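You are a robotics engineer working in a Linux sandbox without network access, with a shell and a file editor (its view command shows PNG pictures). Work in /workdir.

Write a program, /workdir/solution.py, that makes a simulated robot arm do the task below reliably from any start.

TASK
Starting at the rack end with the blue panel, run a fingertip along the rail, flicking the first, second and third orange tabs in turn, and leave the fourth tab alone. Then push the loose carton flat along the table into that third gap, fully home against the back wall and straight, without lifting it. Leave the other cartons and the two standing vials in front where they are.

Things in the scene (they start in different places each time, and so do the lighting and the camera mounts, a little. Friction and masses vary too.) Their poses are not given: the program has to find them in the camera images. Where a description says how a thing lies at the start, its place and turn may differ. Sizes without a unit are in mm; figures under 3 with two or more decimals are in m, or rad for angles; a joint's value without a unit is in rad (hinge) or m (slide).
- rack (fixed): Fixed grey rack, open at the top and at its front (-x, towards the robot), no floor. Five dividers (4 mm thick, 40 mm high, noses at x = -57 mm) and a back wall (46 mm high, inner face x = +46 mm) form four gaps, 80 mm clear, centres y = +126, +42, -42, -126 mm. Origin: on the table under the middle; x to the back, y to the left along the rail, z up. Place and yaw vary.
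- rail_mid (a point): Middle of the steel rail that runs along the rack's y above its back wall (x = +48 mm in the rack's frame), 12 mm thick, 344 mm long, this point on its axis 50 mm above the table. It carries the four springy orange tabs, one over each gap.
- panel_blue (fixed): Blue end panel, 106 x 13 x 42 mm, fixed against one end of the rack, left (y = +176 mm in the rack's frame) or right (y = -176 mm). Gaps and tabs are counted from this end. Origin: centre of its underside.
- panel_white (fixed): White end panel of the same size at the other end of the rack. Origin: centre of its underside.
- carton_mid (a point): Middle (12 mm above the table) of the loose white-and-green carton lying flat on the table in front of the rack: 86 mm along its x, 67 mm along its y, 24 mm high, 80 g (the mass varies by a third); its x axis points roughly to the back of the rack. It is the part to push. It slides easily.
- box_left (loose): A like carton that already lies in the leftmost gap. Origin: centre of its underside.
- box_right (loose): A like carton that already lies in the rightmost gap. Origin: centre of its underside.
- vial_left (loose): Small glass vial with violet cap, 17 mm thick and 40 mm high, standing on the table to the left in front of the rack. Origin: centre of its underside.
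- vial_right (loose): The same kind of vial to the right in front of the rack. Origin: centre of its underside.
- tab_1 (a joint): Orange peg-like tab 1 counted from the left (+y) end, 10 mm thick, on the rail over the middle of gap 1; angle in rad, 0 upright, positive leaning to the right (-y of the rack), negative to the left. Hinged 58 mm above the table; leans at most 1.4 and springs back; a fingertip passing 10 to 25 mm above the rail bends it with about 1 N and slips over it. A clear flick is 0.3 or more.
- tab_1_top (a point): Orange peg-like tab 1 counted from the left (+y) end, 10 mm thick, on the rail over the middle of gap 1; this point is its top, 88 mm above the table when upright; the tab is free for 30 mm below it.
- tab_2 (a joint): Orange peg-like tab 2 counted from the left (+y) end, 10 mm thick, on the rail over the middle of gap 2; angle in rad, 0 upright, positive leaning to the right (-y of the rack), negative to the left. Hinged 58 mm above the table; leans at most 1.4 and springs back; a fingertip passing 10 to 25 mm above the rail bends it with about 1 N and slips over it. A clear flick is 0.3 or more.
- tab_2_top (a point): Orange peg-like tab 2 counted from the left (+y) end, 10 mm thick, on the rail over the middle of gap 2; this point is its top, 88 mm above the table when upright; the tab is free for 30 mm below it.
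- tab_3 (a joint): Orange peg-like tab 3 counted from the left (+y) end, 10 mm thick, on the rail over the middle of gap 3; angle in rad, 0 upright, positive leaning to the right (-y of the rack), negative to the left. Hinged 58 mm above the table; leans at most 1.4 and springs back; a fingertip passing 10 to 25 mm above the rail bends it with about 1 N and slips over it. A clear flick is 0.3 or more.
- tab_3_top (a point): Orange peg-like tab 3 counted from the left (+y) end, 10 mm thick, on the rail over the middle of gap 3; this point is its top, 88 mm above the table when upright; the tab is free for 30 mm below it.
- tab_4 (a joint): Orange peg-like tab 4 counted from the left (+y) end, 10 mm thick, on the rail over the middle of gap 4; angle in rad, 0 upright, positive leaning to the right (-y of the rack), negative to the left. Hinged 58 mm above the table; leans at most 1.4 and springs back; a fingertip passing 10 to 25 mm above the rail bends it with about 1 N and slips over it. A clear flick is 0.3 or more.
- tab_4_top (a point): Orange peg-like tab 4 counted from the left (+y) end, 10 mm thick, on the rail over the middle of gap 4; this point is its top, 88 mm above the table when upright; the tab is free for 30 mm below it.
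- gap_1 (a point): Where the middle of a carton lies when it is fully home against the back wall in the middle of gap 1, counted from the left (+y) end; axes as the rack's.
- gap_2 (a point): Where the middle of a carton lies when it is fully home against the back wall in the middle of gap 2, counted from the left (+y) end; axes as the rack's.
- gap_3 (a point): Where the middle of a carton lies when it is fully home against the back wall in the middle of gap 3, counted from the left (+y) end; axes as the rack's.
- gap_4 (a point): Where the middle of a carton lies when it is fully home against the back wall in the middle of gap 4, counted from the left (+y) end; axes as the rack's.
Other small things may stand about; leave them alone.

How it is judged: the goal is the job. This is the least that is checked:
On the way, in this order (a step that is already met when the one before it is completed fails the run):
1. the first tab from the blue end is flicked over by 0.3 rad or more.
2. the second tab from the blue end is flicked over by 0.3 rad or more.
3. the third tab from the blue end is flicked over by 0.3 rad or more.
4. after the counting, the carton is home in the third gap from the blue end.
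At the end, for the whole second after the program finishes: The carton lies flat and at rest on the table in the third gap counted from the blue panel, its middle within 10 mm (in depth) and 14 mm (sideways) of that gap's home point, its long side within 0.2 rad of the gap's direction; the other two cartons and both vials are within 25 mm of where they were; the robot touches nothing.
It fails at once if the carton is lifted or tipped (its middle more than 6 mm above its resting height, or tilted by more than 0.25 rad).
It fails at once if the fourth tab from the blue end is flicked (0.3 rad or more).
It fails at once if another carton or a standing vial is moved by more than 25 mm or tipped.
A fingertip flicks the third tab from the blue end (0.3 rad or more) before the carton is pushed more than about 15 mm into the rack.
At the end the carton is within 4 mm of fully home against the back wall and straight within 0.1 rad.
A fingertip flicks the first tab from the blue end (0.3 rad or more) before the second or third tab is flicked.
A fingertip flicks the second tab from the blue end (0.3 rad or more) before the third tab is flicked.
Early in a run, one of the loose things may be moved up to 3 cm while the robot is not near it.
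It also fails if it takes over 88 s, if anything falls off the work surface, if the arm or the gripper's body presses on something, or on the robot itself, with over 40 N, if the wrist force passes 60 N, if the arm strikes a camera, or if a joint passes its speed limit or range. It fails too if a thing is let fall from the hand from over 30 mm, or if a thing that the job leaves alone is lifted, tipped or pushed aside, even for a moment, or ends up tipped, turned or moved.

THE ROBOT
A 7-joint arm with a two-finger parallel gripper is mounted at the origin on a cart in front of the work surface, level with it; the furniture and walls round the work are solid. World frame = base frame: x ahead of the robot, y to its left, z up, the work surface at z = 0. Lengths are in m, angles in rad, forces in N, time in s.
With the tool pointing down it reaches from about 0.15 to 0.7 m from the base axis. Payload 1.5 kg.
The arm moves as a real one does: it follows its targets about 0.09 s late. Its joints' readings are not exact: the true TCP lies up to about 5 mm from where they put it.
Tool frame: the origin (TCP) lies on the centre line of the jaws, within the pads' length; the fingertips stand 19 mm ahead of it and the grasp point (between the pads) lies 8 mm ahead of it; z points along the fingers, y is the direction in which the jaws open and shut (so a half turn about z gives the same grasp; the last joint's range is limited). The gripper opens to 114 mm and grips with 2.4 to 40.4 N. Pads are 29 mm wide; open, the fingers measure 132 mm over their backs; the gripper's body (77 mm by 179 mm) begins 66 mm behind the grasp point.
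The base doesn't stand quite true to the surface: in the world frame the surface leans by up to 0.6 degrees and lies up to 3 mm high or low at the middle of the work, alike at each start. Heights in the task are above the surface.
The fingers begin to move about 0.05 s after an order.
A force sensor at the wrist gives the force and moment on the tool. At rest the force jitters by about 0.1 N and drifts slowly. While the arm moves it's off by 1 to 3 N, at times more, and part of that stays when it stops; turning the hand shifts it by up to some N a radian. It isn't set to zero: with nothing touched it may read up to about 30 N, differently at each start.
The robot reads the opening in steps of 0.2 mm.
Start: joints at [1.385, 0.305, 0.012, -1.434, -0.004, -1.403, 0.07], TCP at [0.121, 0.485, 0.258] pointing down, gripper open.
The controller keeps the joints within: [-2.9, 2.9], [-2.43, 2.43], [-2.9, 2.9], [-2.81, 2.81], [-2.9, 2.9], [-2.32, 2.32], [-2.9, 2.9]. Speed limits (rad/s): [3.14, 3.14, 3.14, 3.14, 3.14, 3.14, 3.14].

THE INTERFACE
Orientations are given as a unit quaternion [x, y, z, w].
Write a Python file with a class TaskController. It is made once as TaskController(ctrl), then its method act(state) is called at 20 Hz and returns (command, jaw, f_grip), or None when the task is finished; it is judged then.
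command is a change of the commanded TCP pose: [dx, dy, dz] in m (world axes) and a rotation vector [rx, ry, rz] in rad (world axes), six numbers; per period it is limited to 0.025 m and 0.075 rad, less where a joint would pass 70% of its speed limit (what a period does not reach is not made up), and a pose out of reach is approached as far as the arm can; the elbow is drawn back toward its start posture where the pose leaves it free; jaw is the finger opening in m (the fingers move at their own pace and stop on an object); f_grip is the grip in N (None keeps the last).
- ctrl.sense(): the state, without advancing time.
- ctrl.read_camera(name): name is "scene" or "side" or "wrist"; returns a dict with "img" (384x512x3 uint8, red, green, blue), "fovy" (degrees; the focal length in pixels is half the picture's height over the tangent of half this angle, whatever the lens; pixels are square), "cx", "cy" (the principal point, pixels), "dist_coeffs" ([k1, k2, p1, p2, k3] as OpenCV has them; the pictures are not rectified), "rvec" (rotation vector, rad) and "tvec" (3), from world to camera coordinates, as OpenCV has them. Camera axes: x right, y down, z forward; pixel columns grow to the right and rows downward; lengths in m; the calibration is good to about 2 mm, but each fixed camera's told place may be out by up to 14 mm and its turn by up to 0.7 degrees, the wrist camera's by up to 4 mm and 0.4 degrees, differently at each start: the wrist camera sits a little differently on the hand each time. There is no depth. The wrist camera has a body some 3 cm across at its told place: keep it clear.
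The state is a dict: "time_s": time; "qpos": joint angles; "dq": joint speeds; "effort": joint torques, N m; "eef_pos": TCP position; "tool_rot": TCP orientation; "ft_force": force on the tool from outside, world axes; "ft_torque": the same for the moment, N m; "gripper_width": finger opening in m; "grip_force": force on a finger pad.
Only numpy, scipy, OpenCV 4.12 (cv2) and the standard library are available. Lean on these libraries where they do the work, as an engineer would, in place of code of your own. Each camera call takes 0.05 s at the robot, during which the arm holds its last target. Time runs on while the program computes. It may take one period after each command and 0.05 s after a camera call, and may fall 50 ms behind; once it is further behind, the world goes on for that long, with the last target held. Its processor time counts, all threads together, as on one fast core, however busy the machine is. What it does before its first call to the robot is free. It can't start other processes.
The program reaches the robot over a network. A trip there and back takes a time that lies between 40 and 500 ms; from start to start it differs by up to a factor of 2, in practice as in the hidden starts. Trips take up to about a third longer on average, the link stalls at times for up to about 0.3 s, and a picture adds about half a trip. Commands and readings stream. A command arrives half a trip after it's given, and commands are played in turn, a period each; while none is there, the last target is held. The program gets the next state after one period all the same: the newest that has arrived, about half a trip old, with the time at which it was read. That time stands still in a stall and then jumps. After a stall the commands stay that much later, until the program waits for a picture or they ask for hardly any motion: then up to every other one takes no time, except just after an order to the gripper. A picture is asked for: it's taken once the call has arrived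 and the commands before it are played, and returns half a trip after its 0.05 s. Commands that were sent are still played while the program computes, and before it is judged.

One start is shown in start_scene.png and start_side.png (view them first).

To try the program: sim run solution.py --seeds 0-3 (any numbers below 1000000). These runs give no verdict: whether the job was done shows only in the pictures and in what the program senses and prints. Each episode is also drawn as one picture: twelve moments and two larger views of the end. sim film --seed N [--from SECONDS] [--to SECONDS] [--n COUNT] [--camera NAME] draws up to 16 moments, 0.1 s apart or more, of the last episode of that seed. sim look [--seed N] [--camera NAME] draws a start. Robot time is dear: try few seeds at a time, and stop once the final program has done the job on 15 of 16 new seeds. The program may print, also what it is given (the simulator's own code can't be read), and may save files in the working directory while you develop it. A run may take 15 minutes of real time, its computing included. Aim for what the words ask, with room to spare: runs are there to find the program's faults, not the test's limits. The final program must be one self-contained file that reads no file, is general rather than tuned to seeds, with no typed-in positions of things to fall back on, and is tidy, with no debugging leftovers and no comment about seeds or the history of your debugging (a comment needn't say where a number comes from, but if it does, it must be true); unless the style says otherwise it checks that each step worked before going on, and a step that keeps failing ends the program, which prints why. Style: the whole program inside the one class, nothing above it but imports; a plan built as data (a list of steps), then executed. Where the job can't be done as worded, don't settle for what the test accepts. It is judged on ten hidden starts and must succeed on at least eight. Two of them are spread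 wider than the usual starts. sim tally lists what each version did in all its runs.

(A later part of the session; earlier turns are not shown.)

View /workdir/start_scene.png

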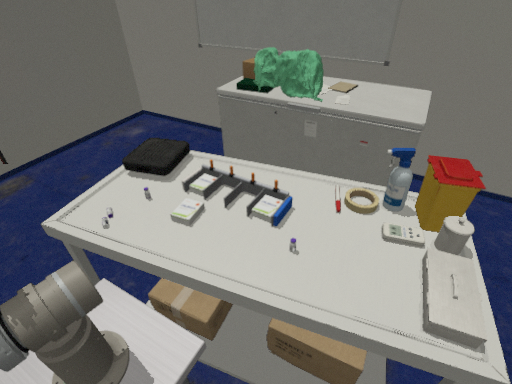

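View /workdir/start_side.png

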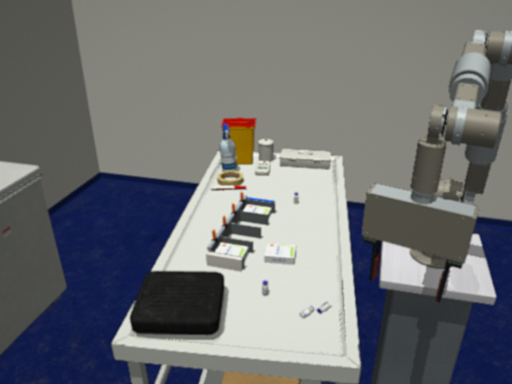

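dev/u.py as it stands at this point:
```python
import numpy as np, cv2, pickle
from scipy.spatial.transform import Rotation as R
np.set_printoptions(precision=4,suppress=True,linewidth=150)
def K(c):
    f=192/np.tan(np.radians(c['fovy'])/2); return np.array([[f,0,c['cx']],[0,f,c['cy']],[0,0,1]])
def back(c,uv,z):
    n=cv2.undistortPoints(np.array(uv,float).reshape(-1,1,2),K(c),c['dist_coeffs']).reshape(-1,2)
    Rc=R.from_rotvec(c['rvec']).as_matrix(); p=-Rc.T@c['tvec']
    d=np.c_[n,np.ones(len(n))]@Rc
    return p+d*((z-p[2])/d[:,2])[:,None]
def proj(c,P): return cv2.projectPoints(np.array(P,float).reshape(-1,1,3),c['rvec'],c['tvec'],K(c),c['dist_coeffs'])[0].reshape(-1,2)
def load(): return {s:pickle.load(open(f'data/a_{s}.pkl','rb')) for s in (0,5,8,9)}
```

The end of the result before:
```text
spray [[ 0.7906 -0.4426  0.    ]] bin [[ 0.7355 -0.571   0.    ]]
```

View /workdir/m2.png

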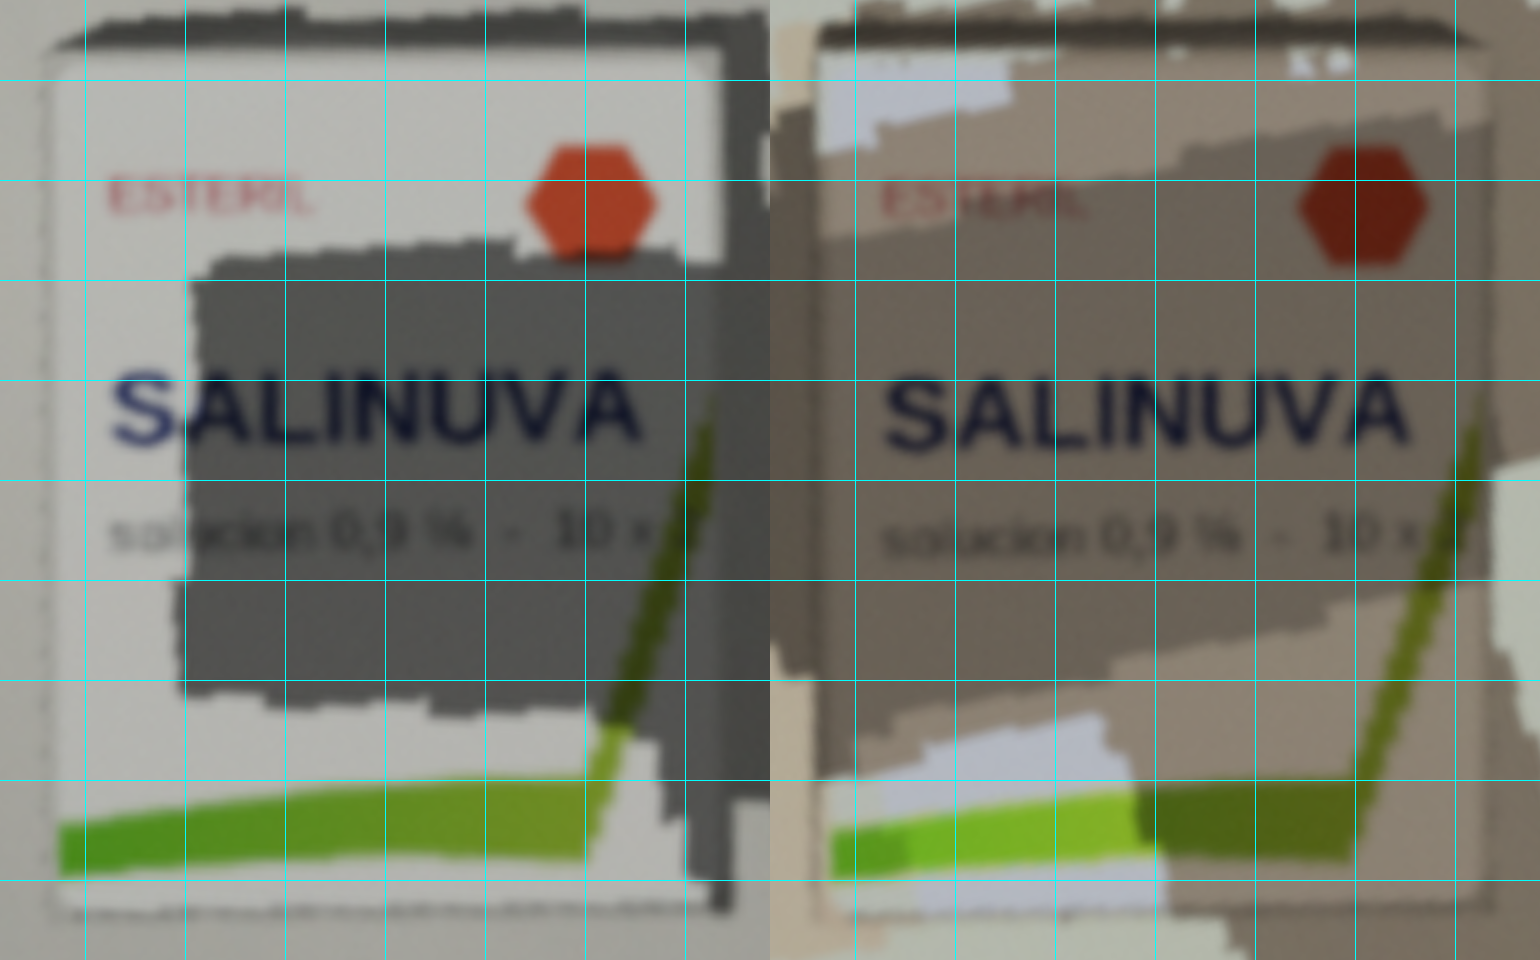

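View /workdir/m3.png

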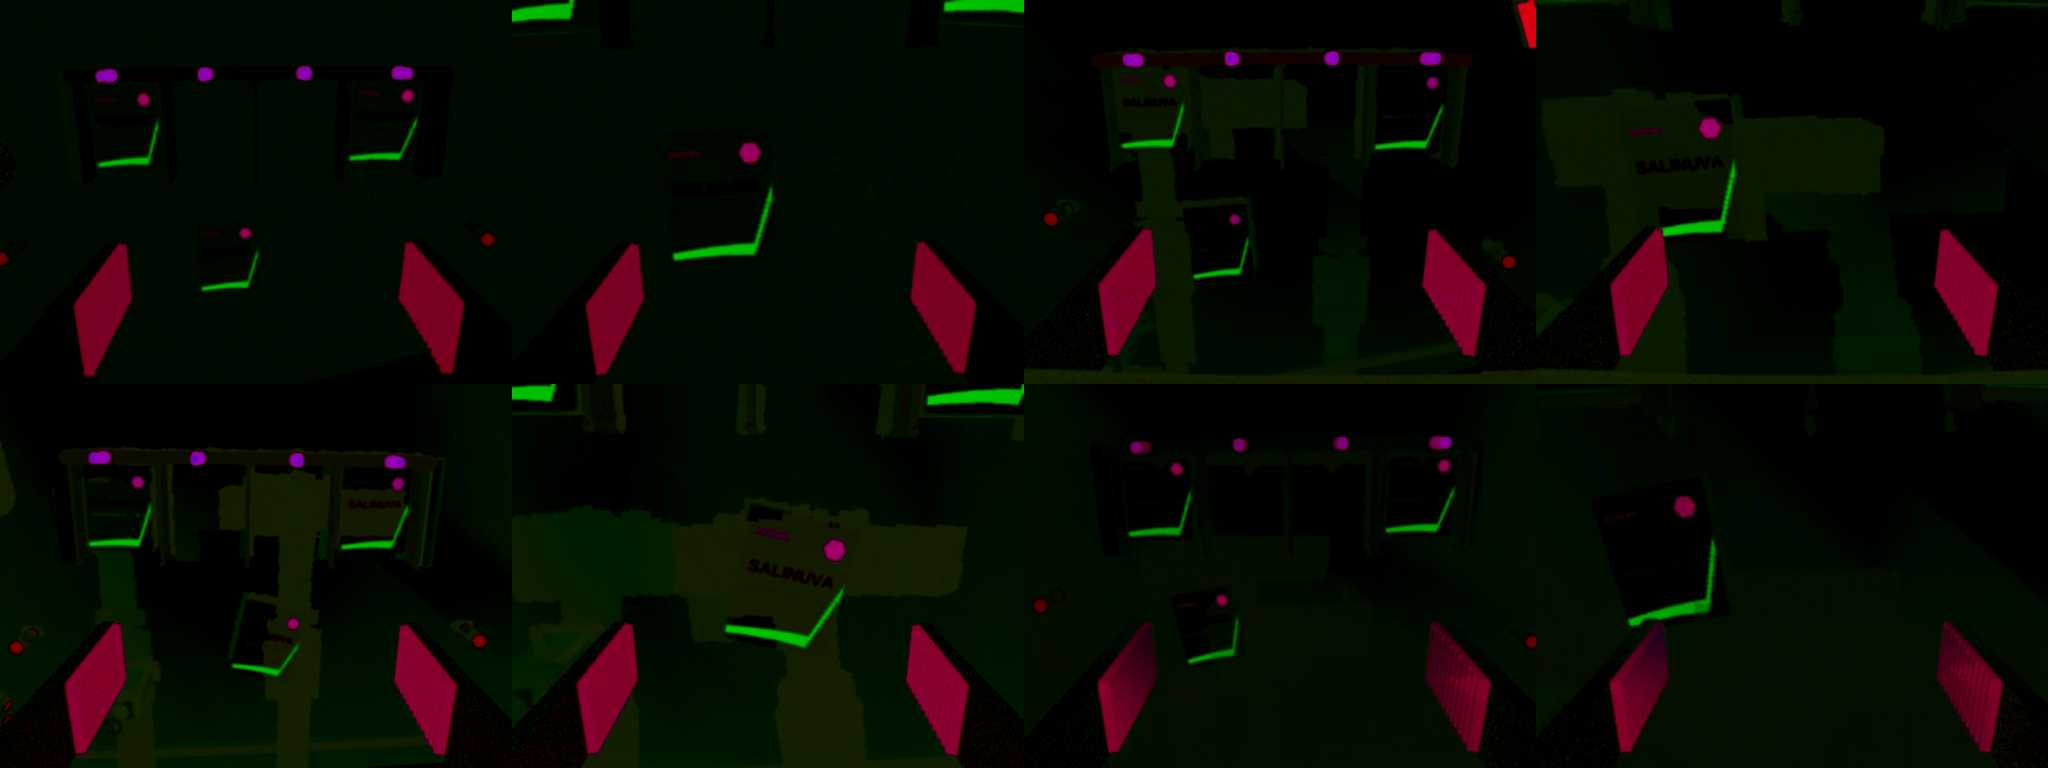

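```bash
cd /workdir; cat > solution.py <<'E'
import itertools

import cv2
import numpy as np
from scipy.ndimage import gaussian_filter1d, map_coordinates
from scipy.optimize import least_squares
from scipy.spatial.transform import Rotation


class TaskController:
    """Flicks three tabs from the blue end, then pushes the carton into the third gap.

    A "frame" is (x, y, z, yaw) of a thing's origin on the table, in the world.
    Hand targets are places of the fingertips in the rack's frame. Steps are
    generators that yield one command per period and return None when they
    have worked, or else the reason why not.
    """

    PERIOD = 0.05
    TIME_LIMIT = 83.0
    SETTLE_PERIODS = 9

    # Rack, in its own frame.
    GAP_Y = (0.126, 0.042, -0.042, -0.126)
    RAIL_X = 0.048
    HINGE_Z = 0.058
    TAB_TOP_Z = 0.088
    TAB_RADIUS = 0.005
    PANEL_Y = 0.176
    PANEL_TOP_Z = 0.042
    HOME_X = 0.003

    # Carton, and the printed shapes on its top (anticlockwise, carton frame).
    HALF_LENGTH = 0.043
    HALF_WIDTH = 0.0335
    CARTON_TOP_Z = 0.024
    HEXAGON = 1e-3 * np.array([
        (27.6, -14.0), (21.8, -17.35), (21.8, -24.05), (27.6, -27.4),
        (33.4, -24.05), (33.4, -17.35)])
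    SWOOSH = 1e-3 * np.array([
        (-39.7, 32.5), (-38.6, 18.5), (-37.7, 5.5), (-37.5, -6.5), (-38.0, -20.1),
        (-1.0, -32.7), (7.0, -32.7), (-29.8, -20.0), (-29.8, -6.5), (-30.7, 5.5),
        (-32.5, 18.5), (-34.6, 32.5)])
    SWOOSH_CENTROID = np.array([-0.029, -0.004])

    # Hand, in the tool frame.
    TIP_Z = 0.019
    PAD_HALF = 0.0145
    FINGER_HALF = 0.0155
    JAW_OPEN = 0.114
    JAW_FORK = 0.034

    # Fingertip heights above the table.
    SURVEY_Z = 0.26
    CLEAR_Z = 0.125
    FLICK_Z = 0.074
    HOVER_Z = 0.065
    PUSH_Z = 0.011

    # Pushing.
    STAGING_X = -0.120      # the carton slides sideways here, clear of the noses
    ENTERED_X = -0.072      # this far in, the open hand is still clear of the tabs
    STAND_OFF = 0.007
    TURN_TRAVEL = 0.085     # slide per radian when pushed near a corner
    BUMP_FORCE = 8.0
    SEAT_FORCE = 4.0

    def __init__(self, ctrl):
        self.ctrl = ctrl
        self.state = None
        self.position = None        # commanded TCP pose
        self.rotation = None
        self.jaw = self.JAW_OPEN
        self.mount_shift = np.zeros(3)
        self.rack = None
        self.order = None           # y of the gaps, counted from the blue end
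        self.carton = None          # (x, y, yaw) in the rack's frame
        self.on_rail = False
        self.plan = [
            # what, step, arguments, tries
            ("find the rack", self.find_rack, (), 3),
            ("measure the rack", self.measure_rack, (), 3),
            ("flick the first tab", self.flick, (0,), 3),
            ("flick the second tab", self.flick, (1,), 3),
            ("flick the third tab", self.flick, (2,), 3),
            ("find the carton", self.find_carton, (), 2),
            ("start the carton into the gap", self.start_into_gap, (), 3),
            ("push the carton home", self.push_home, (), 3),
        ]
        self.commands = self.execute()

    def act(self, state):
        self.state = state
        if state["time_s"] > self.TIME_LIMIT:
            print("Stopped: out of time.")
            return None
        command = next(self.commands, None)
        return None if command is None else (command, self.jaw, 10.0)

    def execute(self):
        self.adopt_pose(self.state)
        for what, step, arguments, tries in self.plan:
            for _ in range(tries):
                problem = yield from step(*arguments)
                if problem is None:
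                    break
                print(f"Could not {what}: {problem}.")
            else:
                print(f"Stopped: failed {tries} times to {what}.")
                if self.rack is not None:
                    yield from self.rise(self.CLEAR_Z)
                return
        print("Done: three tabs flicked, carton home.")

    # ---------------------------------------------------------------- steps

    def find_rack(self):
        """Rough rack frame from a fixed camera."""
        for camera in ("scene", "side"):
            view = yield from self.look(camera, settle=1)
            self.rack = self.detect_tab_row(view, 0.0)
            if self.rack is not None:
                return None
        return "no row of four orange tabs in the fixed cameras"

    def measure_rack(self):
        """From above: correct the wrist camera's mount, fit the rack, find the blue end."""
        yield from self.move((-0.04, 0.0, self.SURVEY_Z), speed=0.3)
        self.mount_shift = np.zeros(3)
        view = yield from self.look("wrist", settle=2 * self.SETTLE_PERIODS)
        shift = self.fit_mount(view)
        if shift is None:
            return "the fingers' outline was not found"
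        self.mount_shift = shift
        view["tvec"] = view["tvec"] + shift
        rough = self.detect_tab_row(view, self.rack[2])
        rack = None if rough is None else self.fit_rack(view, rough)
        if rack is None:
            return "the tabs were not found from above"
        self.rack = rack
        left, right = (self.panel_blueness(view, y) for y in (self.PANEL_Y, -self.PANEL_Y))
        if abs(left - right) < 0.1:
            return "neither end panel is clearly blue"
        self.order = self.GAP_Y if left > right else self.GAP_Y[::-1]
        return None

    def flick(self, index):
        """Run the shut fingertips over one tab, pausing on it to see that it leans."""
        y = self.order[index]
        along = np.sign(self.order[1] - self.order[0])
        self.jaw = 0.0
        if not self.on_rail:
            start = y - along * 0.032
            yield from self.rise(self.CLEAR_Z)
            yield from self.move((self.RAIL_X, start, self.CLEAR_Z))
            yield from self.wait_for_jaw()
            if not (yield from self.move((self.RAIL_X, start, self.FLICK_Z), speed=0.05,
                                         limit=self.BUMP_FORCE)):
                return "touched something on the way down to the rail"
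        self.on_rail = False
        if not (yield from self.move((self.RAIL_X, y + along * 0.003, self.FLICK_Z),
                                     speed=0.05, limit=self.BUMP_FORCE)):
            return "the fingertip was blocked"
        view = yield from self.look("wrist", settle=5, adopt=False)
        lean = self.tab_lean(view, y, along)
        if lean < 0.45:
            return f"the tab leans only {lean:.2f} rad"
        if not (yield from self.move((self.RAIL_X, y + along * 0.044, self.FLICK_Z),
                                     speed=0.05, limit=self.BUMP_FORCE)):
            return "the fingertip did not slip over the tab"
        self.on_rail = True
        return None

    def find_carton(self):
        """Find the loose carton from above, then measure it from close by."""
        yield from self.rise(self.CLEAR_Z)
        self.jaw = self.JAW_OPEN
        for y in (0.0, 0.07, -0.07):
            yield from self.move((-0.04, y, self.SURVEY_Z))
            view = yield from self.look("wrist")
            far = self.locate_carton(view, None)
            if far is not None:
                break
        else:
            return "no carton label in front of the rack"
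        self.carton = self.in_rack(far)
        yield from self.move((self.carton[0], self.carton[1], self.CLEAR_Z))
        view = yield from self.look("wrist")
        near = self.locate_carton(view, self.carton, fit_height=True)
        if near is None:
            return "the carton was lost from close by"
        # The first view relates the carton to the rack, the second relates it to
        # the hand; their difference is the arm's and the camera's error.
        if np.linalg.norm(near[:2] - far[:2]) > 0.008:
            return "the two views of the carton disagree"
        self.rack[:3] += near[:3] - far[:3]
        return None

    def start_into_gap(self):
        """Line the carton up with its gap, then push it in between the noses."""
        problem = yield from self.line_up()
        if problem:
            return problem
        gap_y = self.order[2]
        if self.carton[0] < self.ENTERED_X - 0.005:
            problem = yield from self.push_with_pad(0.0, (self.ENTERED_X, gap_y), 0.0)
            if problem:
                return problem
        x, y, yaw = self.carton
        if x < self.ENTERED_X - 0.012 or abs(y - gap_y) > 0.008 or abs(yaw) > 0.2:
            return "the carton is not between the dividers"
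        return None

    def line_up(self):
        """Push the carton sideways until it lies straight in front of its gap."""
        gap_y = self.order[2]
        for _ in range(7):
            x, y, yaw = self.carton
            offset = gap_y - y
            if x > self.ENTERED_X - 0.02 or abs(offset) + self.HALF_LENGTH * abs(yaw) < 0.0035:
                return None
            if abs(yaw) > 0.15 or (abs(yaw) > 0.04 and abs(offset) < 0.25 * abs(yaw)):
                # A push near a corner turns the carton; it goes towards the gap
                # if there is room for that, and else towards the rack's middle.
                travel = self.TURN_TRAVEL * abs(yaw)
                slide = travel * (np.sign(offset) if abs(offset) > travel else -np.sign(gap_y))
                lever = 0.021
            else:
                slide = offset
                lever = min(0.008, 0.15 * abs(yaw))
            drift = np.clip(self.STAGING_X - x, -0.3 * abs(slide), 0.3 * abs(slide))
            problem = yield from self.push_with_pad(
                np.sign(slide) * np.pi / 2, (x + drift, y + slide), lever)
            if problem:
                return problem
        return "the carton does not come into line"

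    def push_home(self):
        """Push with both fingertips until the back wall is felt, then check from above."""
        gap_y = self.order[2]
        x, y, yaw = self.carton
        behind = self.HALF_LENGTH + self.FINGER_HALF
        start = x - behind - self.HALF_WIDTH * abs(yaw) - self.STAND_OFF
        home = self.HOME_X - behind
        yield from self.rise(self.HOVER_Z)
        self.jaw = self.JAW_FORK
        yield from self.move((start, gap_y, self.HOVER_Z))
        yield from self.wait_for_jaw()
        if not (yield from self.move((start, gap_y, self.PUSH_Z), speed=0.05,
                                     limit=self.BUMP_FORCE)):
            return "touched something on the way down"
        if (yield from self.move((max(start, home - 0.005), gap_y, self.PUSH_Z), speed=0.03,
                                 limit=self.BUMP_FORCE)):
            yield from self.hold(self.SETTLE_PERIODS)
            yield from self.move((home + 0.005, gap_y, self.PUSH_Z), speed=0.003,
                                 limit=self.SEAT_FORCE, eased=False)
        yield from self.move((self.fingertips()[0] - 0.012, gap_y, self.PUSH_Z), speed=0.04)
        yield from self.rise(self.CLEAR_Z)
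        self.jaw = self.JAW_OPEN
        yield from self.move((-0.04, 0.0, self.SURVEY_Z))
        view = yield from self.look("wrist")
        rack = self.fit_rack(view, self.rack)
        if rack is None:
            return "the tabs were not found from above"
        self.rack = rack
        seen = self.locate_carton(view, (self.HOME_X, gap_y, 0.0))
        if seen is None:
            return "the carton is not seen in its gap"
        self.carton = x, y, yaw = self.in_rack(seen)
        if self.HOME_X - x > 0.0025 or abs(yaw) > 0.06:
            return f"it is {1e3 * (self.HOME_X - x):.1f} mm short and turned {yaw:.2f} rad"
        return None

    def push_with_pad(self, heading, goal, lever):
        """One push with the inner face of one pad, the open hand astride the carton.

        The hand's body then stays over the carton's own path, clear of things that
        stand about. The pad is square to `heading` and meets the carton `lever`
        off centre, on the side that straightens it.
        """
        x, y, yaw = self.carton
        sideways = heading != 0.0
        depth = self.HALF_WIDTH if sideways else self.HALF_LENGTH
        hand_yaw = 0.0 if sideways else np.pi / 2
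        ahead, left = self.turn(heading).T
        path = np.subtract(goal, (x, y))
        seat = np.sign(yaw) * lever - depth * (path @ left) / (path @ ahead)
        seat = np.clip(seat, -0.023, 0.023)
        edge = np.sign(yaw) * self.PAD_HALF
        touch = (x, y) + self.turn(heading + yaw) @ (-depth, seat + edge) - edge * left
        start = touch + ahead * (self.JAW_OPEN / 2 - self.STAND_OFF)
        end = goal + ahead * (self.JAW_OPEN / 2 - depth) + left * seat

        if self.fingertips()[2] > self.CARTON_TOP_Z or abs(self.hand_yaw() - hand_yaw) > 0.1:
            yield from self.rise(self.HOVER_Z)
            yield from self.move((*start, self.HOVER_Z), hand_yaw)
            yield from self.wait_for_jaw()
        if not (yield from self.move((*start, self.PUSH_Z), hand_yaw, 0.05, self.BUMP_FORCE)):
            yield from self.rise(self.HOVER_Z)
            problem = "touched something beside the carton"
        else:
            yield from self.move((*(start + ahead * self.STAND_OFF / 2), self.PUSH_Z), hand_yaw)
            free = yield from self.move((*end, self.PUSH_Z), hand_yaw, 0.035, self.BUMP_FORCE)
            yield from self.hold(3)
            back = self.fingertips()[:2] - ahead * (self.STAND_OFF if free else 0.012)
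            yield from self.move((*back, self.PUSH_Z), hand_yaw, 0.04)
            problem = None if free else "the carton was blocked"
        view = yield from self.look("wrist")
        seen = self.locate_carton(view, (*goal, 0.0))
        if seen is None:
            yield from self.rise(self.CLEAR_Z)
            return (yield from self.find_carton()) or problem
        self.carton = self.in_rack(seen)
        return problem

    # --------------------------------------------------------------- motion

    def move(self, tips, yaw=0.0, speed=0.15, limit=None, eased=True):
        """Straight move, fingers down; returns False if the force changed by over `limit`."""
        target = self.to_world(self.rack, tips) + (0.0, 0.0, self.TIP_Z)
        shift = target - self.position
        attitude = Rotation.from_euler("xz", (np.pi, self.rack[3] + yaw))
        twist = (attitude * self.rotation.inv()).as_rotvec()
        duration = max(np.linalg.norm(shift) / speed, np.linalg.norm(twist) / 0.9)
        progress = np.linspace(0.0, 1.0, int(duration / self.PERIOD) + 5)
        if eased:
            progress = progress ** 2 * (3 - 2 * progress)
        unloaded = self.state["ft_force"].copy()
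        for share in np.diff(progress):
            self.position = self.position + share * shift
            self.rotation = Rotation.from_rotvec(share * twist) * self.rotation
            yield np.r_[share * shift, share * twist]
            if limit and np.linalg.norm(self.state["ft_force"] - unloaded) > limit:
                return False
        return True

    def rise(self, height):
        x, y, z = self.fingertips()
        if z < height - 0.002:
            yield from self.move((x, y, height), self.hand_yaw(), speed=0.12)

    def hold(self, periods):
        for _ in range(periods):
            yield np.zeros(6)

    def wait_for_jaw(self):
        for _ in range(60):
            if abs(self.state["gripper_width"] - self.jaw) < 0.002:
                return
            yield np.zeros(6)

    def adopt_pose(self, state):
        self.position = np.array(state["eef_pos"])
        self.rotation = Rotation.from_quat(state["tool_rot"])

    def fingertips(self):
        return self.to_local(self.rack, self.position - (0.0, 0.0, self.TIP_Z))

    def hand_yaw(self):
        x_axis = self.rotation.apply((1.0, 0.0, 0.0))
        return np.arctan2(x_axis[1], x_axis[0]) - self.rack[3]

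    def look(self, camera, settle=SETTLE_PERIODS, adopt=True):
        """Let the arm come to rest and take a picture."""
        yield from self.hold(settle)
        view = dict(self.ctrl.read_camera(camera))
        view["state"] = self.state = self.ctrl.sense()
        if adopt:
            self.adopt_pose(self.state)
        if camera == "wrist":
            view["tvec"] = view["tvec"] + self.mount_shift
        return self.prepare(view)

    # ------------------------------------------------------------- geometry

    @staticmethod
    def turn(angle):
        return np.array([[np.cos(angle), -np.sin(angle)], [np.sin(angle), np.cos(angle)]])

    @staticmethod
    def to_world(frame, points):
        return Rotation.from_euler("z", frame[3]).apply(points) + frame[:3]

    @staticmethod
    def to_local(frame, points):
        return Rotation.from_euler("z", -frame[3]).apply(points - frame[:3])

    def in_rack(self, frame):
        return np.r_[self.to_local(self.rack, frame[:3])[:2], frame[3] - self.rack[3]]

    @staticmethod
    def project(view, points, shift=0.0):
        pixels, _ = cv2.projectPoints(np.array(points, float).reshape(-1, 3), view["rvec"],
                                      view["tvec"] + shift, view["K"], view["dist_coeffs"])
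        return pixels.reshape(-1, 2)

    @staticmethod
    def onto_plane(view, pixels, height):
        """World points at `height` that are seen at these pixels."""
        if len(pixels) == 0:
            return np.zeros((0, 3))
        rays = cv2.undistortPoints(np.array(pixels, float).reshape(-1, 1, 2), view["K"],
                                   view["dist_coeffs"]).reshape(-1, 2)
        to_world = Rotation.from_rotvec(view["rvec"]).inv()
        eye = -to_world.apply(view["tvec"])
        rays = to_world.apply(np.c_[rays, np.ones(len(rays))])
        return eye + rays * ((height - eye[2]) / rays[:, 2:])

    @staticmethod
    def sample_edges(starts, ends, spacing):
        """Points along straight edges, and each edge's direction at those points."""
        points, directions = [], []
        for start, end in zip(np.array(starts), np.array(ends)):
            length = np.linalg.norm(end - start)
            count = max(2, int(length / spacing))
            points += [start + (end - start) * (i + 0.5) / count for i in range(count)]
            directions += [(end - start) / length] * count
        return np.array(points), np.array(directions)

    # --------------------------------------------------------------- vision

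    @staticmethod
    def prepare(view):
        """Add the camera matrix and colour ratios, which shadows hardly change."""
        focal = view["img"].shape[0] / 2 / np.tan(np.radians(view["fovy"]) / 2)
        view["K"] = np.array([[focal, 0, view["cx"]], [0, focal, view["cy"]], [0, 0, 1]])
        red, green, blue = cv2.split(cv2.GaussianBlur(view["img"].astype(np.float32), (0, 0), 0.6))
        top = np.maximum(red, green)
        view["warm"] = (top - blue) / (top + 15)
        view["dark"] = -np.log(green + 25) / 2
        view["blue"] = (blue - red) / (blue + 15)
        view["red"] = ((red - green) / (red + 15) > 0.2) & (view["warm"] > 0.3)
        view["orange"] = view["red"] & (green - blue > 0.22 * (red - blue))
        view["green"] = (green > 0.93 * red) & (view["warm"] > 0.3)
        return view

    @staticmethod
    def blob_centres(mask, least, most):
        _, _, stats, centres = cv2.connectedComponentsWithStats(mask.astype(np.uint8))
        areas = stats[1:, cv2.CC_STAT_AREA]
        return centres[1:][(areas >= least) & (areas <= most)]

    @staticmethod
    def fit_outline(field, outline, guess, reaches):
        """Fit a model to the edges of a region where `field` is high.

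        outline(parameters) gives pixels on the model's edge and outward normals. Edges
        are sought along the normals, within each of `reaches` pixels in turn. Returns
        the parameters and the share of the outline that lies on an edge.
        """
        parameters = np.array(guess, float)
        step = 0.25
        for reach in reaches:
            pixels, normals = outline(parameters)
            offsets = np.arange(-reach, reach + step, step)
            probes = pixels[:, None] + offsets[:, None] * normals[:, None]
            profiles = map_coordinates(field, (probes[..., 1], probes[..., 0]), order=1,
                                       mode="nearest")
            falls = -gaussian_filter1d(profiles, 2.5, axis=1, order=1, mode="nearest") / step
            found = falls.max(axis=1) > 0.04
            if found.sum() < 12:
                return parameters, 0.0
            edges = probes[np.arange(len(probes)), falls.argmax(axis=1)]
            fit = least_squares(
                lambda p: ((outline(p)[0] - edges) * normals).sum(axis=1)[found], parameters,
                loss="cauchy", f_scale=reach / 5, x_scale="jac", max_nfev=15)
            parameters = fit.x
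        return parameters, np.sum(np.abs(fit.fun) < 1.0) / len(pixels)

    def project_edges(self, view, points, directions, shift=0.0):
        """Pixels and outward normals of edges that run anticlockwise as the camera sees them."""
        pixels = self.project(view, points, shift)
        along = self.project(view, points + 1e-4 * directions, shift) - pixels
        along /= np.linalg.norm(along, axis=1, keepdims=True)
        return pixels, np.c_[-along[:, 1], along[:, 0]]

    def fit_mount(self, view):
        """The shift of the wrist camera that puts the open fingers where they are seen."""
        state = view["state"]
        inner, tip = state["gripper_width"] / 2, self.TIP_Z
        starts = np.array([(-self.PAD_HALF, -inner, tip - 0.030), (-self.PAD_HALF, -inner, tip),
                           (self.FINGER_HALF, -inner - 0.003, tip)])
        ends = np.array([(-self.PAD_HALF, -inner, tip), (self.PAD_HALF, -inner, tip),
                         (self.FINGER_HALF, -inner - 0.008, tip)])
        mirror = (1, -1, 1)
        points, directions = self.sample_edges(np.r_[starts, ends * mirror],
                                               np.r_[ends, starts * mirror], 0.001)
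        tool = Rotation.from_quat(state["tool_rot"])
        points, directions = tool.apply(points) + state["eef_pos"], tool.apply(directions)
        shift, support = self.fit_outline(
            view["dark"], lambda s: self.project_edges(view, points, directions, s),
            np.zeros(3), (20, 10, 5, 3))
        return shift if support > 0.5 and np.linalg.norm(shift) < 0.015 else None

    def detect_tab_row(self, view, table_z):
        """Rough rack frame from four orange blobs at the tabs' spacing."""
        height = table_z + (self.HINGE_Z + self.TAB_TOP_Z) / 2
        blobs = self.onto_plane(view, self.blob_centres(view["orange"], 5, 900), height)[:, :2]
        span = self.GAP_Y[0] - self.GAP_Y[-1]
        best, frame = 0.025, None
        for left, right in itertools.permutations(blobs, 2):
            across, length = left - right, np.linalg.norm(left - right)
            if across[1] < 0.7 * length or abs(length - span) > 0.03:
                continue
            misfit = abs(length - span) / 3 + sum(
                np.linalg.norm(blobs - (right + across * k / 3), axis=1).min() for k in (1, 2))
            if misfit < best:
                yaw = np.arctan2(-across[0], across[1])
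                origin = (left + right) / 2 - self.turn(yaw) @ (self.RAIL_X, 0.0)
                best, frame = misfit, np.r_[origin, table_z, yaw]
        return frame

    def fit_rack(self, view, guess):
        """Rack frame from the round tops of the four tabs."""
        tops = [(self.RAIL_X, y, self.TAB_TOP_Z - self.TAB_RADIUS) for y in self.GAP_Y]
        feet = [(self.RAIL_X, y, self.HINGE_Z) for y in self.GAP_Y]
        top_pixels = self.project(view, self.to_world(guess, tops))
        away = top_pixels - self.project(view, self.to_world(guess, feet))
        angles = np.arctan2(away[:, 1:], away[:, :1]) + np.linspace(-np.pi / 2, np.pi / 2, 13)
        normals = np.dstack([np.cos(angles), np.sin(angles)])
        scale = np.linalg.norm(top_pixels[0] - top_pixels[-1]) / (self.GAP_Y[0] - self.GAP_Y[-1])

        def outline(p):
            centres = self.project(view, self.to_world(p, tops))
            pixels = centres[:, None] + normals * scale * self.TAB_RADIUS
            return pixels.reshape(-1, 2), normals.reshape(-1, 2)

        frame, support = self.fit_outline(view["warm"], outline, guess, (9, 5, 3))
        return frame if support > 0.6 and abs(frame[2]) < 0.02 else None

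    def panel_blueness(self, view, y):
        top = [(x, y, self.PANEL_TOP_Z) for x in np.linspace(-0.04, 0.03, 15)]
        pixels = self.project(view, self.to_world(self.rack, top))
        return np.median(map_coordinates(view["blue"], pixels.T[::-1], order=1))

    def tab_lean(self, view, y, along):
        """How far the tab at `y` leans in the direction `along`, from where its orange ends."""
        mask = cv2.erode(view["orange"].astype(np.uint8), np.ones((3, 3), np.uint8))
        points = self.onto_plane(view, np.argwhere(mask)[:, ::-1], self.rack[2] + self.FLICK_Z)
        local = self.to_local(self.rack, points)
        reach = along * (local[:, 1] - y)
        reach = reach[(np.abs(local[:, 0] - self.RAIL_X) < 0.008) & (np.abs(reach) < 0.04)]
        if len(reach) < 30:
            return 0.0
        stem = self.TAB_TOP_Z - self.TAB_RADIUS - self.HINGE_Z
        return np.arcsin(np.clip((np.percentile(reach, 98) - self.TAB_RADIUS) / stem, -1, 1))

    def locate_carton(self, view, expected, fit_height=False):
        """Frame of the carton near `expected`, or with None of the one outside the rack."""
        top = self.rack[2] + self.CARTON_TOP_Z
        hexagons = self.onto_plane(view, self.blob_centres(view["red"], 40, 2000), top)
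        swooshes = self.onto_plane(view, self.blob_centres(view["green"], 80, 8000), top)
        hexagon_at = self.HEXAGON.mean(axis=0)
        model = hexagon_at - self.SWOOSH_CENTROID
        best, carton = 0.55, None
        for hexagon, swoosh in itertools.product(hexagons[:, :2], swooshes[:, :2]):
            seen = hexagon - swoosh
            yaw = np.arctan2(seen[1], seen[0]) - np.arctan2(model[1], model[0])
            guess = np.r_[hexagon - self.turn(yaw) @ hexagon_at, self.rack[2], yaw]
            local = self.in_rack(guess)
            if expected is None:
                placed = local[0] < self.ENTERED_X + 0.02
            else:
                placed = np.linalg.norm(local[:2] - expected[:2]) < 0.055
            sized = abs(np.linalg.norm(seen) - np.linalg.norm(model)) < 0.012
            if placed and sized and abs(local[2]) < 1.0:
                frame, support = self.fit_label(view, guess, fit_height)
                if support > best:
                    best, carton = support, frame
        return carton

    def fit_label(self, view, guess, fit_height):
        """Carton frame from the outlines of the hexagon and the swoosh on its top."""
        shapes = [np.c_[shape, np.full(len(shape), self.CARTON_TOP_Z)]
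                  for shape in (self.HEXAGON, self.SWOOSH)]
        points, directions = self.sample_edges(
            np.vstack(shapes), np.vstack([np.roll(s, -1, axis=0) for s in shapes]), 0.0015)
        free = [0, 1, 2, 3] if fit_height else [0, 1, 3]

        def frame_of(p):
            frame = guess.copy()
            frame[free] = p
            return frame

        def outline(p):
            frame = frame_of(p)
            return self.project_edges(view, self.to_world(frame, points),
                                      self.to_world(frame, directions) - frame[:3])

        parameters, support = self.fit_outline(view["warm"], outline, guess[free], (12, 6, 3))
        return frame_of(parameters), support
E
cat > dev/t1.py <<'E'
import sys,time; sys.path.insert(0,'.')
from u import *
from solution import TaskController as T
D=load()
orig=T.fit_outline; last={}
def fo(field,outline,g,r):
    t=time.time(); p,s=orig(field,outline,g,r); last['s']=round(s,2); last['t']=round(time.time()-t,3); last['px']=outline(p)[0]; return p,s
T.fit_outline=staticmethod(fo)
tiles=[]
for s in D:
    t=T(None)
    print('seed',s,[t.detect_tab_row(t.prepare(dict(D[s][i])),0) for i in (0,1)])
    for i in (2,3,4,5):
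        v=t.prepare(dict(D[s][i])); v['state']=v['st']; pts=[]
        sh=t.fit_mount(v); pts.append(last['px']); print(i,' mount',None if sh is None else sh*1e3,last['s'],last['t'])
        if sh is not None: v['tvec']=v['tvec']+sh
        if i<4:
            r=t.detect_tab_row(v,0); r2=t.fit_rack(v,r); pts.append(last['px']); print('   rack',r,r2,last['s'],last['t'])
            if i==2: t.rack=r2; print('   blue',t.panel_blueness(v,.176),t.panel_blueness(v,-.176))
        for fh in (0,1):
            c=t.locate_carton(v,None,fh); print('   carton',c,None if c is None else t.in_rack(c),last['s'],last['t'])
        pts.append(last['px'])
        if i==2:
            for y in (.126,-.126):
                c=t.locate_carton(v,np.array([0,y]));print('   box',None if c is None else t.in_rack(c),last['s'])
            im=cv2.resize(v['img'],None,fx=2,fy=2,interpolation=cv2.INTER_CUBIC)[...,::-1].copy()
            for p in np.vstack(pts): 
                q=np.round(p*2+.5).astype(int); cv2.circle(im,tuple(map(int,q)),1,(255,255,0),-1)
            tiles.append(im[60:])
cv2.imwrite('m.png',np.vstack([np.hstack(tiles[:2]),np.hstack(tiles[2:])]))
E
python3 dev/t1.py
```

View /workdir/m.png

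```text
seed 0 [array([ 0.5518,  0.1071,  0.    , -0.1133]), array([ 0.5745,  0.0663,  0.    , -0.1241])]
2  mount [ 1.4569  1.1907 -2.5287] 0.87 0.019
   rack [ 0.5632  0.0717  0.     -0.1017] [ 0.5631  0.0715  0.0005 -0.1015] 0.92 0.007
   blue -0.041337166 0.7281046
   carton [ 0.4246  0.1174  0.0005 -0.0676] [-0.1425  0.0316  0.0339] 0.92 0.013
   carton [ 0.4186  0.1182 -0.0112 -0.0567] [-0.1485  0.0318  0.0448] 0.97 0.016
   box [-0.0029  0.1282  0.0066] 0.95
   box [-0.0004 -0.1264 -0.0452] 0.84
3  mount [ 1.2409  1.1162 -3.2356] 0.9 0.017
   rack [ 0.5632  0.0708  0.     -0.1017] [ 0.5632  0.0707  0.0001 -0.1012] 0.88 0.007
   carton [ 0.4251  0.1165  0.0005 -0.0675] [-0.1419  0.0307  0.034 ] 0.89 0.016
   carton [ 0.4188  0.1174 -0.0093 -0.0572] [-0.1482  0.031   0.0443] 0.99 0.016
4  mount [ 1.8726  0.8425 -2.3853] 0.9 0.017
   carton [ 0.4247  0.1177  0.0005 -0.065 ] [-0.1424  0.0319  0.0365] 0.85 0.016
   carton [ 0.4215  0.1182 -0.0082 -0.0593] [-0.1456  0.0321  0.0422] 0.98 0.016
5  mount [ 1.3942  0.9277 -2.921 ] 0.9 0.017
   carton [ 0.4253  0.1169  0.0005 -0.0641] [-0.1417  0.0311  0.0375] 0.77 0.017
   carton [ 0.4227  0.1172 -0.0064 -0.0603] [-0.1444  0.0312  0.0412] 0.97 0.016
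seed 5 [array([ 0.6138, -0.0249,  0.    , -0.0244]), array([ 0.6099, -0.025 ,  0.    , -0.0341])]
2  mount [ 1.1743 -4.3469 -1.0873] 0.9 0.017
   rack [ 0.6085 -0.0211  0.     -0.0413] [ 0.6086 -0.021   0.0014 -0.0416] 0.92 0.006
   blue 0.724865 0.048369322
   carton [0.471  0.0538 0.0014 0.0213] [-0.1406  0.0689  0.0629] 0.91 0.013
   carton [ 0.4652  0.0552 -0.0105  0.0281] [-0.1464  0.0702  0.0697] 0.99 0.014
   box [ 0.002   0.1289 -0.0227] 0.94
   box [-0.0006 -0.1246 -0.0122] 0.91
3  mount [ 1.1463 -4.6066 -2.1238] 0.9 0.016
   rack [ 0.6081 -0.0212  0.     -0.0426] [ 0.6083 -0.0211  0.0008 -0.0427] 0.92 0.006
   carton [0.4713 0.0535 0.0014 0.0214] [-0.1402  0.0687  0.063 ] 0.85 0.015
   carton [ 0.4646  0.0552 -0.0096  0.0299] [-0.147   0.0701  0.0715] 0.99 0.015
4  mount [ 1.5409 -4.7077 -1.1315] 0.89 0.018
   carton [0.4707 0.0543 0.0014 0.0223] [-0.1409  0.0694  0.0639] 0.86 0.016
   carton [ 0.4676  0.0556 -0.0079  0.0277] [-0.1441  0.0707  0.0693] 0.99 0.016
5  mount [ 1.0267 -4.6481 -1.9172] 0.9 0.017
   carton [0.471  0.0536 0.0014 0.0276] [-0.1406  0.0688  0.0692] 0.68 0.019
   carton [ 0.4686  0.0548 -0.0056  0.0271] [-0.143   0.0699  0.0687] 0.87 0.02
seed 8 [array([0.5693, 0.034 , 0.    , 0.0679]), array([0.5843, 0.057 , 0.    , 0.0929])]
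2  mount [-1.0862 -0.0511 -2.8075] 0.88 0.017
   rack [0.5677 0.0637 0.     0.0789] [ 0.5675  0.0639 -0.      0.0788] 0.92 0.006
   blue 0.7264542 0.028144456
   carton [ 0.4274  0.0298 -0.     -0.1541] [-0.1423 -0.0229 -0.2328] 0.93 0.015
   carton [ 0.4216  0.0284 -0.0113 -0.1427] [-0.1482 -0.0239 -0.2215] 0.98 0.018
   box [-0.0017  0.1282 -0.03  ] 0.94
   box [-0.0003 -0.1254  0.0094] 0.95
3  mount [-1.151  -0.2156 -3.6798] 0.88 0.019
   rack [0.5676 0.0637 0.     0.0782] [ 0.5675  0.0639 -0.0005  0.0783] 0.92 0.006
   carton [ 0.4278  0.0301 -0.     -0.1554] [-0.1419 -0.0227 -0.2342] 0.87 0.015
   carton [ 0.4216  0.0285 -0.0095 -0.1436] [-0.1482 -0.0238 -0.2224] 0.98 0.016
4  mount [-1.0508 -0.3787 -2.8763] 0.79 0.02
   carton [ 0.4275  0.0304 -0.     -0.1528] [-0.1422 -0.0224 -0.2316] 0.89 0.014
   carton [ 0.4242  0.0292 -0.0084 -0.1437] [-0.1456 -0.0233 -0.2225] 0.99 0.016
5  mount [-1.1959 -0.4119 -3.4764] 0.88 0.018
   carton [ 0.4279  0.0306 -0.     -0.1533] [-0.1418 -0.0222 -0.2321] 0.76 0.014
   carton [ 0.4253  0.0294 -0.0066 -0.1455] [-0.1445 -0.0231 -0.2243] 0.94 0.016
seed 9 [array([0.6202, 0.049 , 0.    , 0.0844]), array([0.6301, 0.0084, 0.    , 0.0434])]
2  mount [ 1.8704 -0.7211 -3.1896] 0.9 0.017
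   rack [0.6262 0.0016 0.     0.0788] [0.6261 0.001  0.0016 0.0794] 1.0 0.006
   blue 0.58073 -0.009296257
   carton [0.4846 0.0782 0.0016 0.233 ] [-0.1349  0.0882  0.1536] 0.89 0.013
   carton [ 0.4786  0.0793 -0.0108  0.2388] [-0.1408  0.0897  0.1594] 0.98 0.016
   box [ 0.0017  0.1291 -0.0265] 0.92
   box [ 0.0008 -0.127  -0.0281] 0.93
3  mount [ 1.8257 -1.272  -3.6087] 0.9 0.017
   rack [0.6252 0.0011 0.     0.0787] [0.6253 0.0008 0.0016 0.0791] 1.0 0.007
   carton [0.4843 0.078  0.0016 0.2316] [-0.1353  0.088   0.1522] 0.85 0.016
   carton [ 0.4775  0.0793 -0.0094  0.2395] [-0.142   0.0898  0.1601] 0.98 0.017
4  mount [ 1.9898 -1.3569 -2.6598] 0.9 0.017
   carton [0.4834 0.0789 0.0016 0.2357] [-0.1361  0.089   0.1564] 0.86 0.014
   carton [ 0.4803  0.0801 -0.0071  0.2389] [-0.1391  0.0904  0.1595] 0.98 0.015
5  mount [ 1.7072 -1.3381 -3.4549] 0.9 0.017
   carton [0.4833 0.0786 0.0016 0.2365] [-0.1362  0.0886  0.1571] 0.77 0.017
   carton [ 0.4809  0.0798 -0.0053  0.2376] [-0.1385  0.0901  0.1582] 0.91 0.016
```

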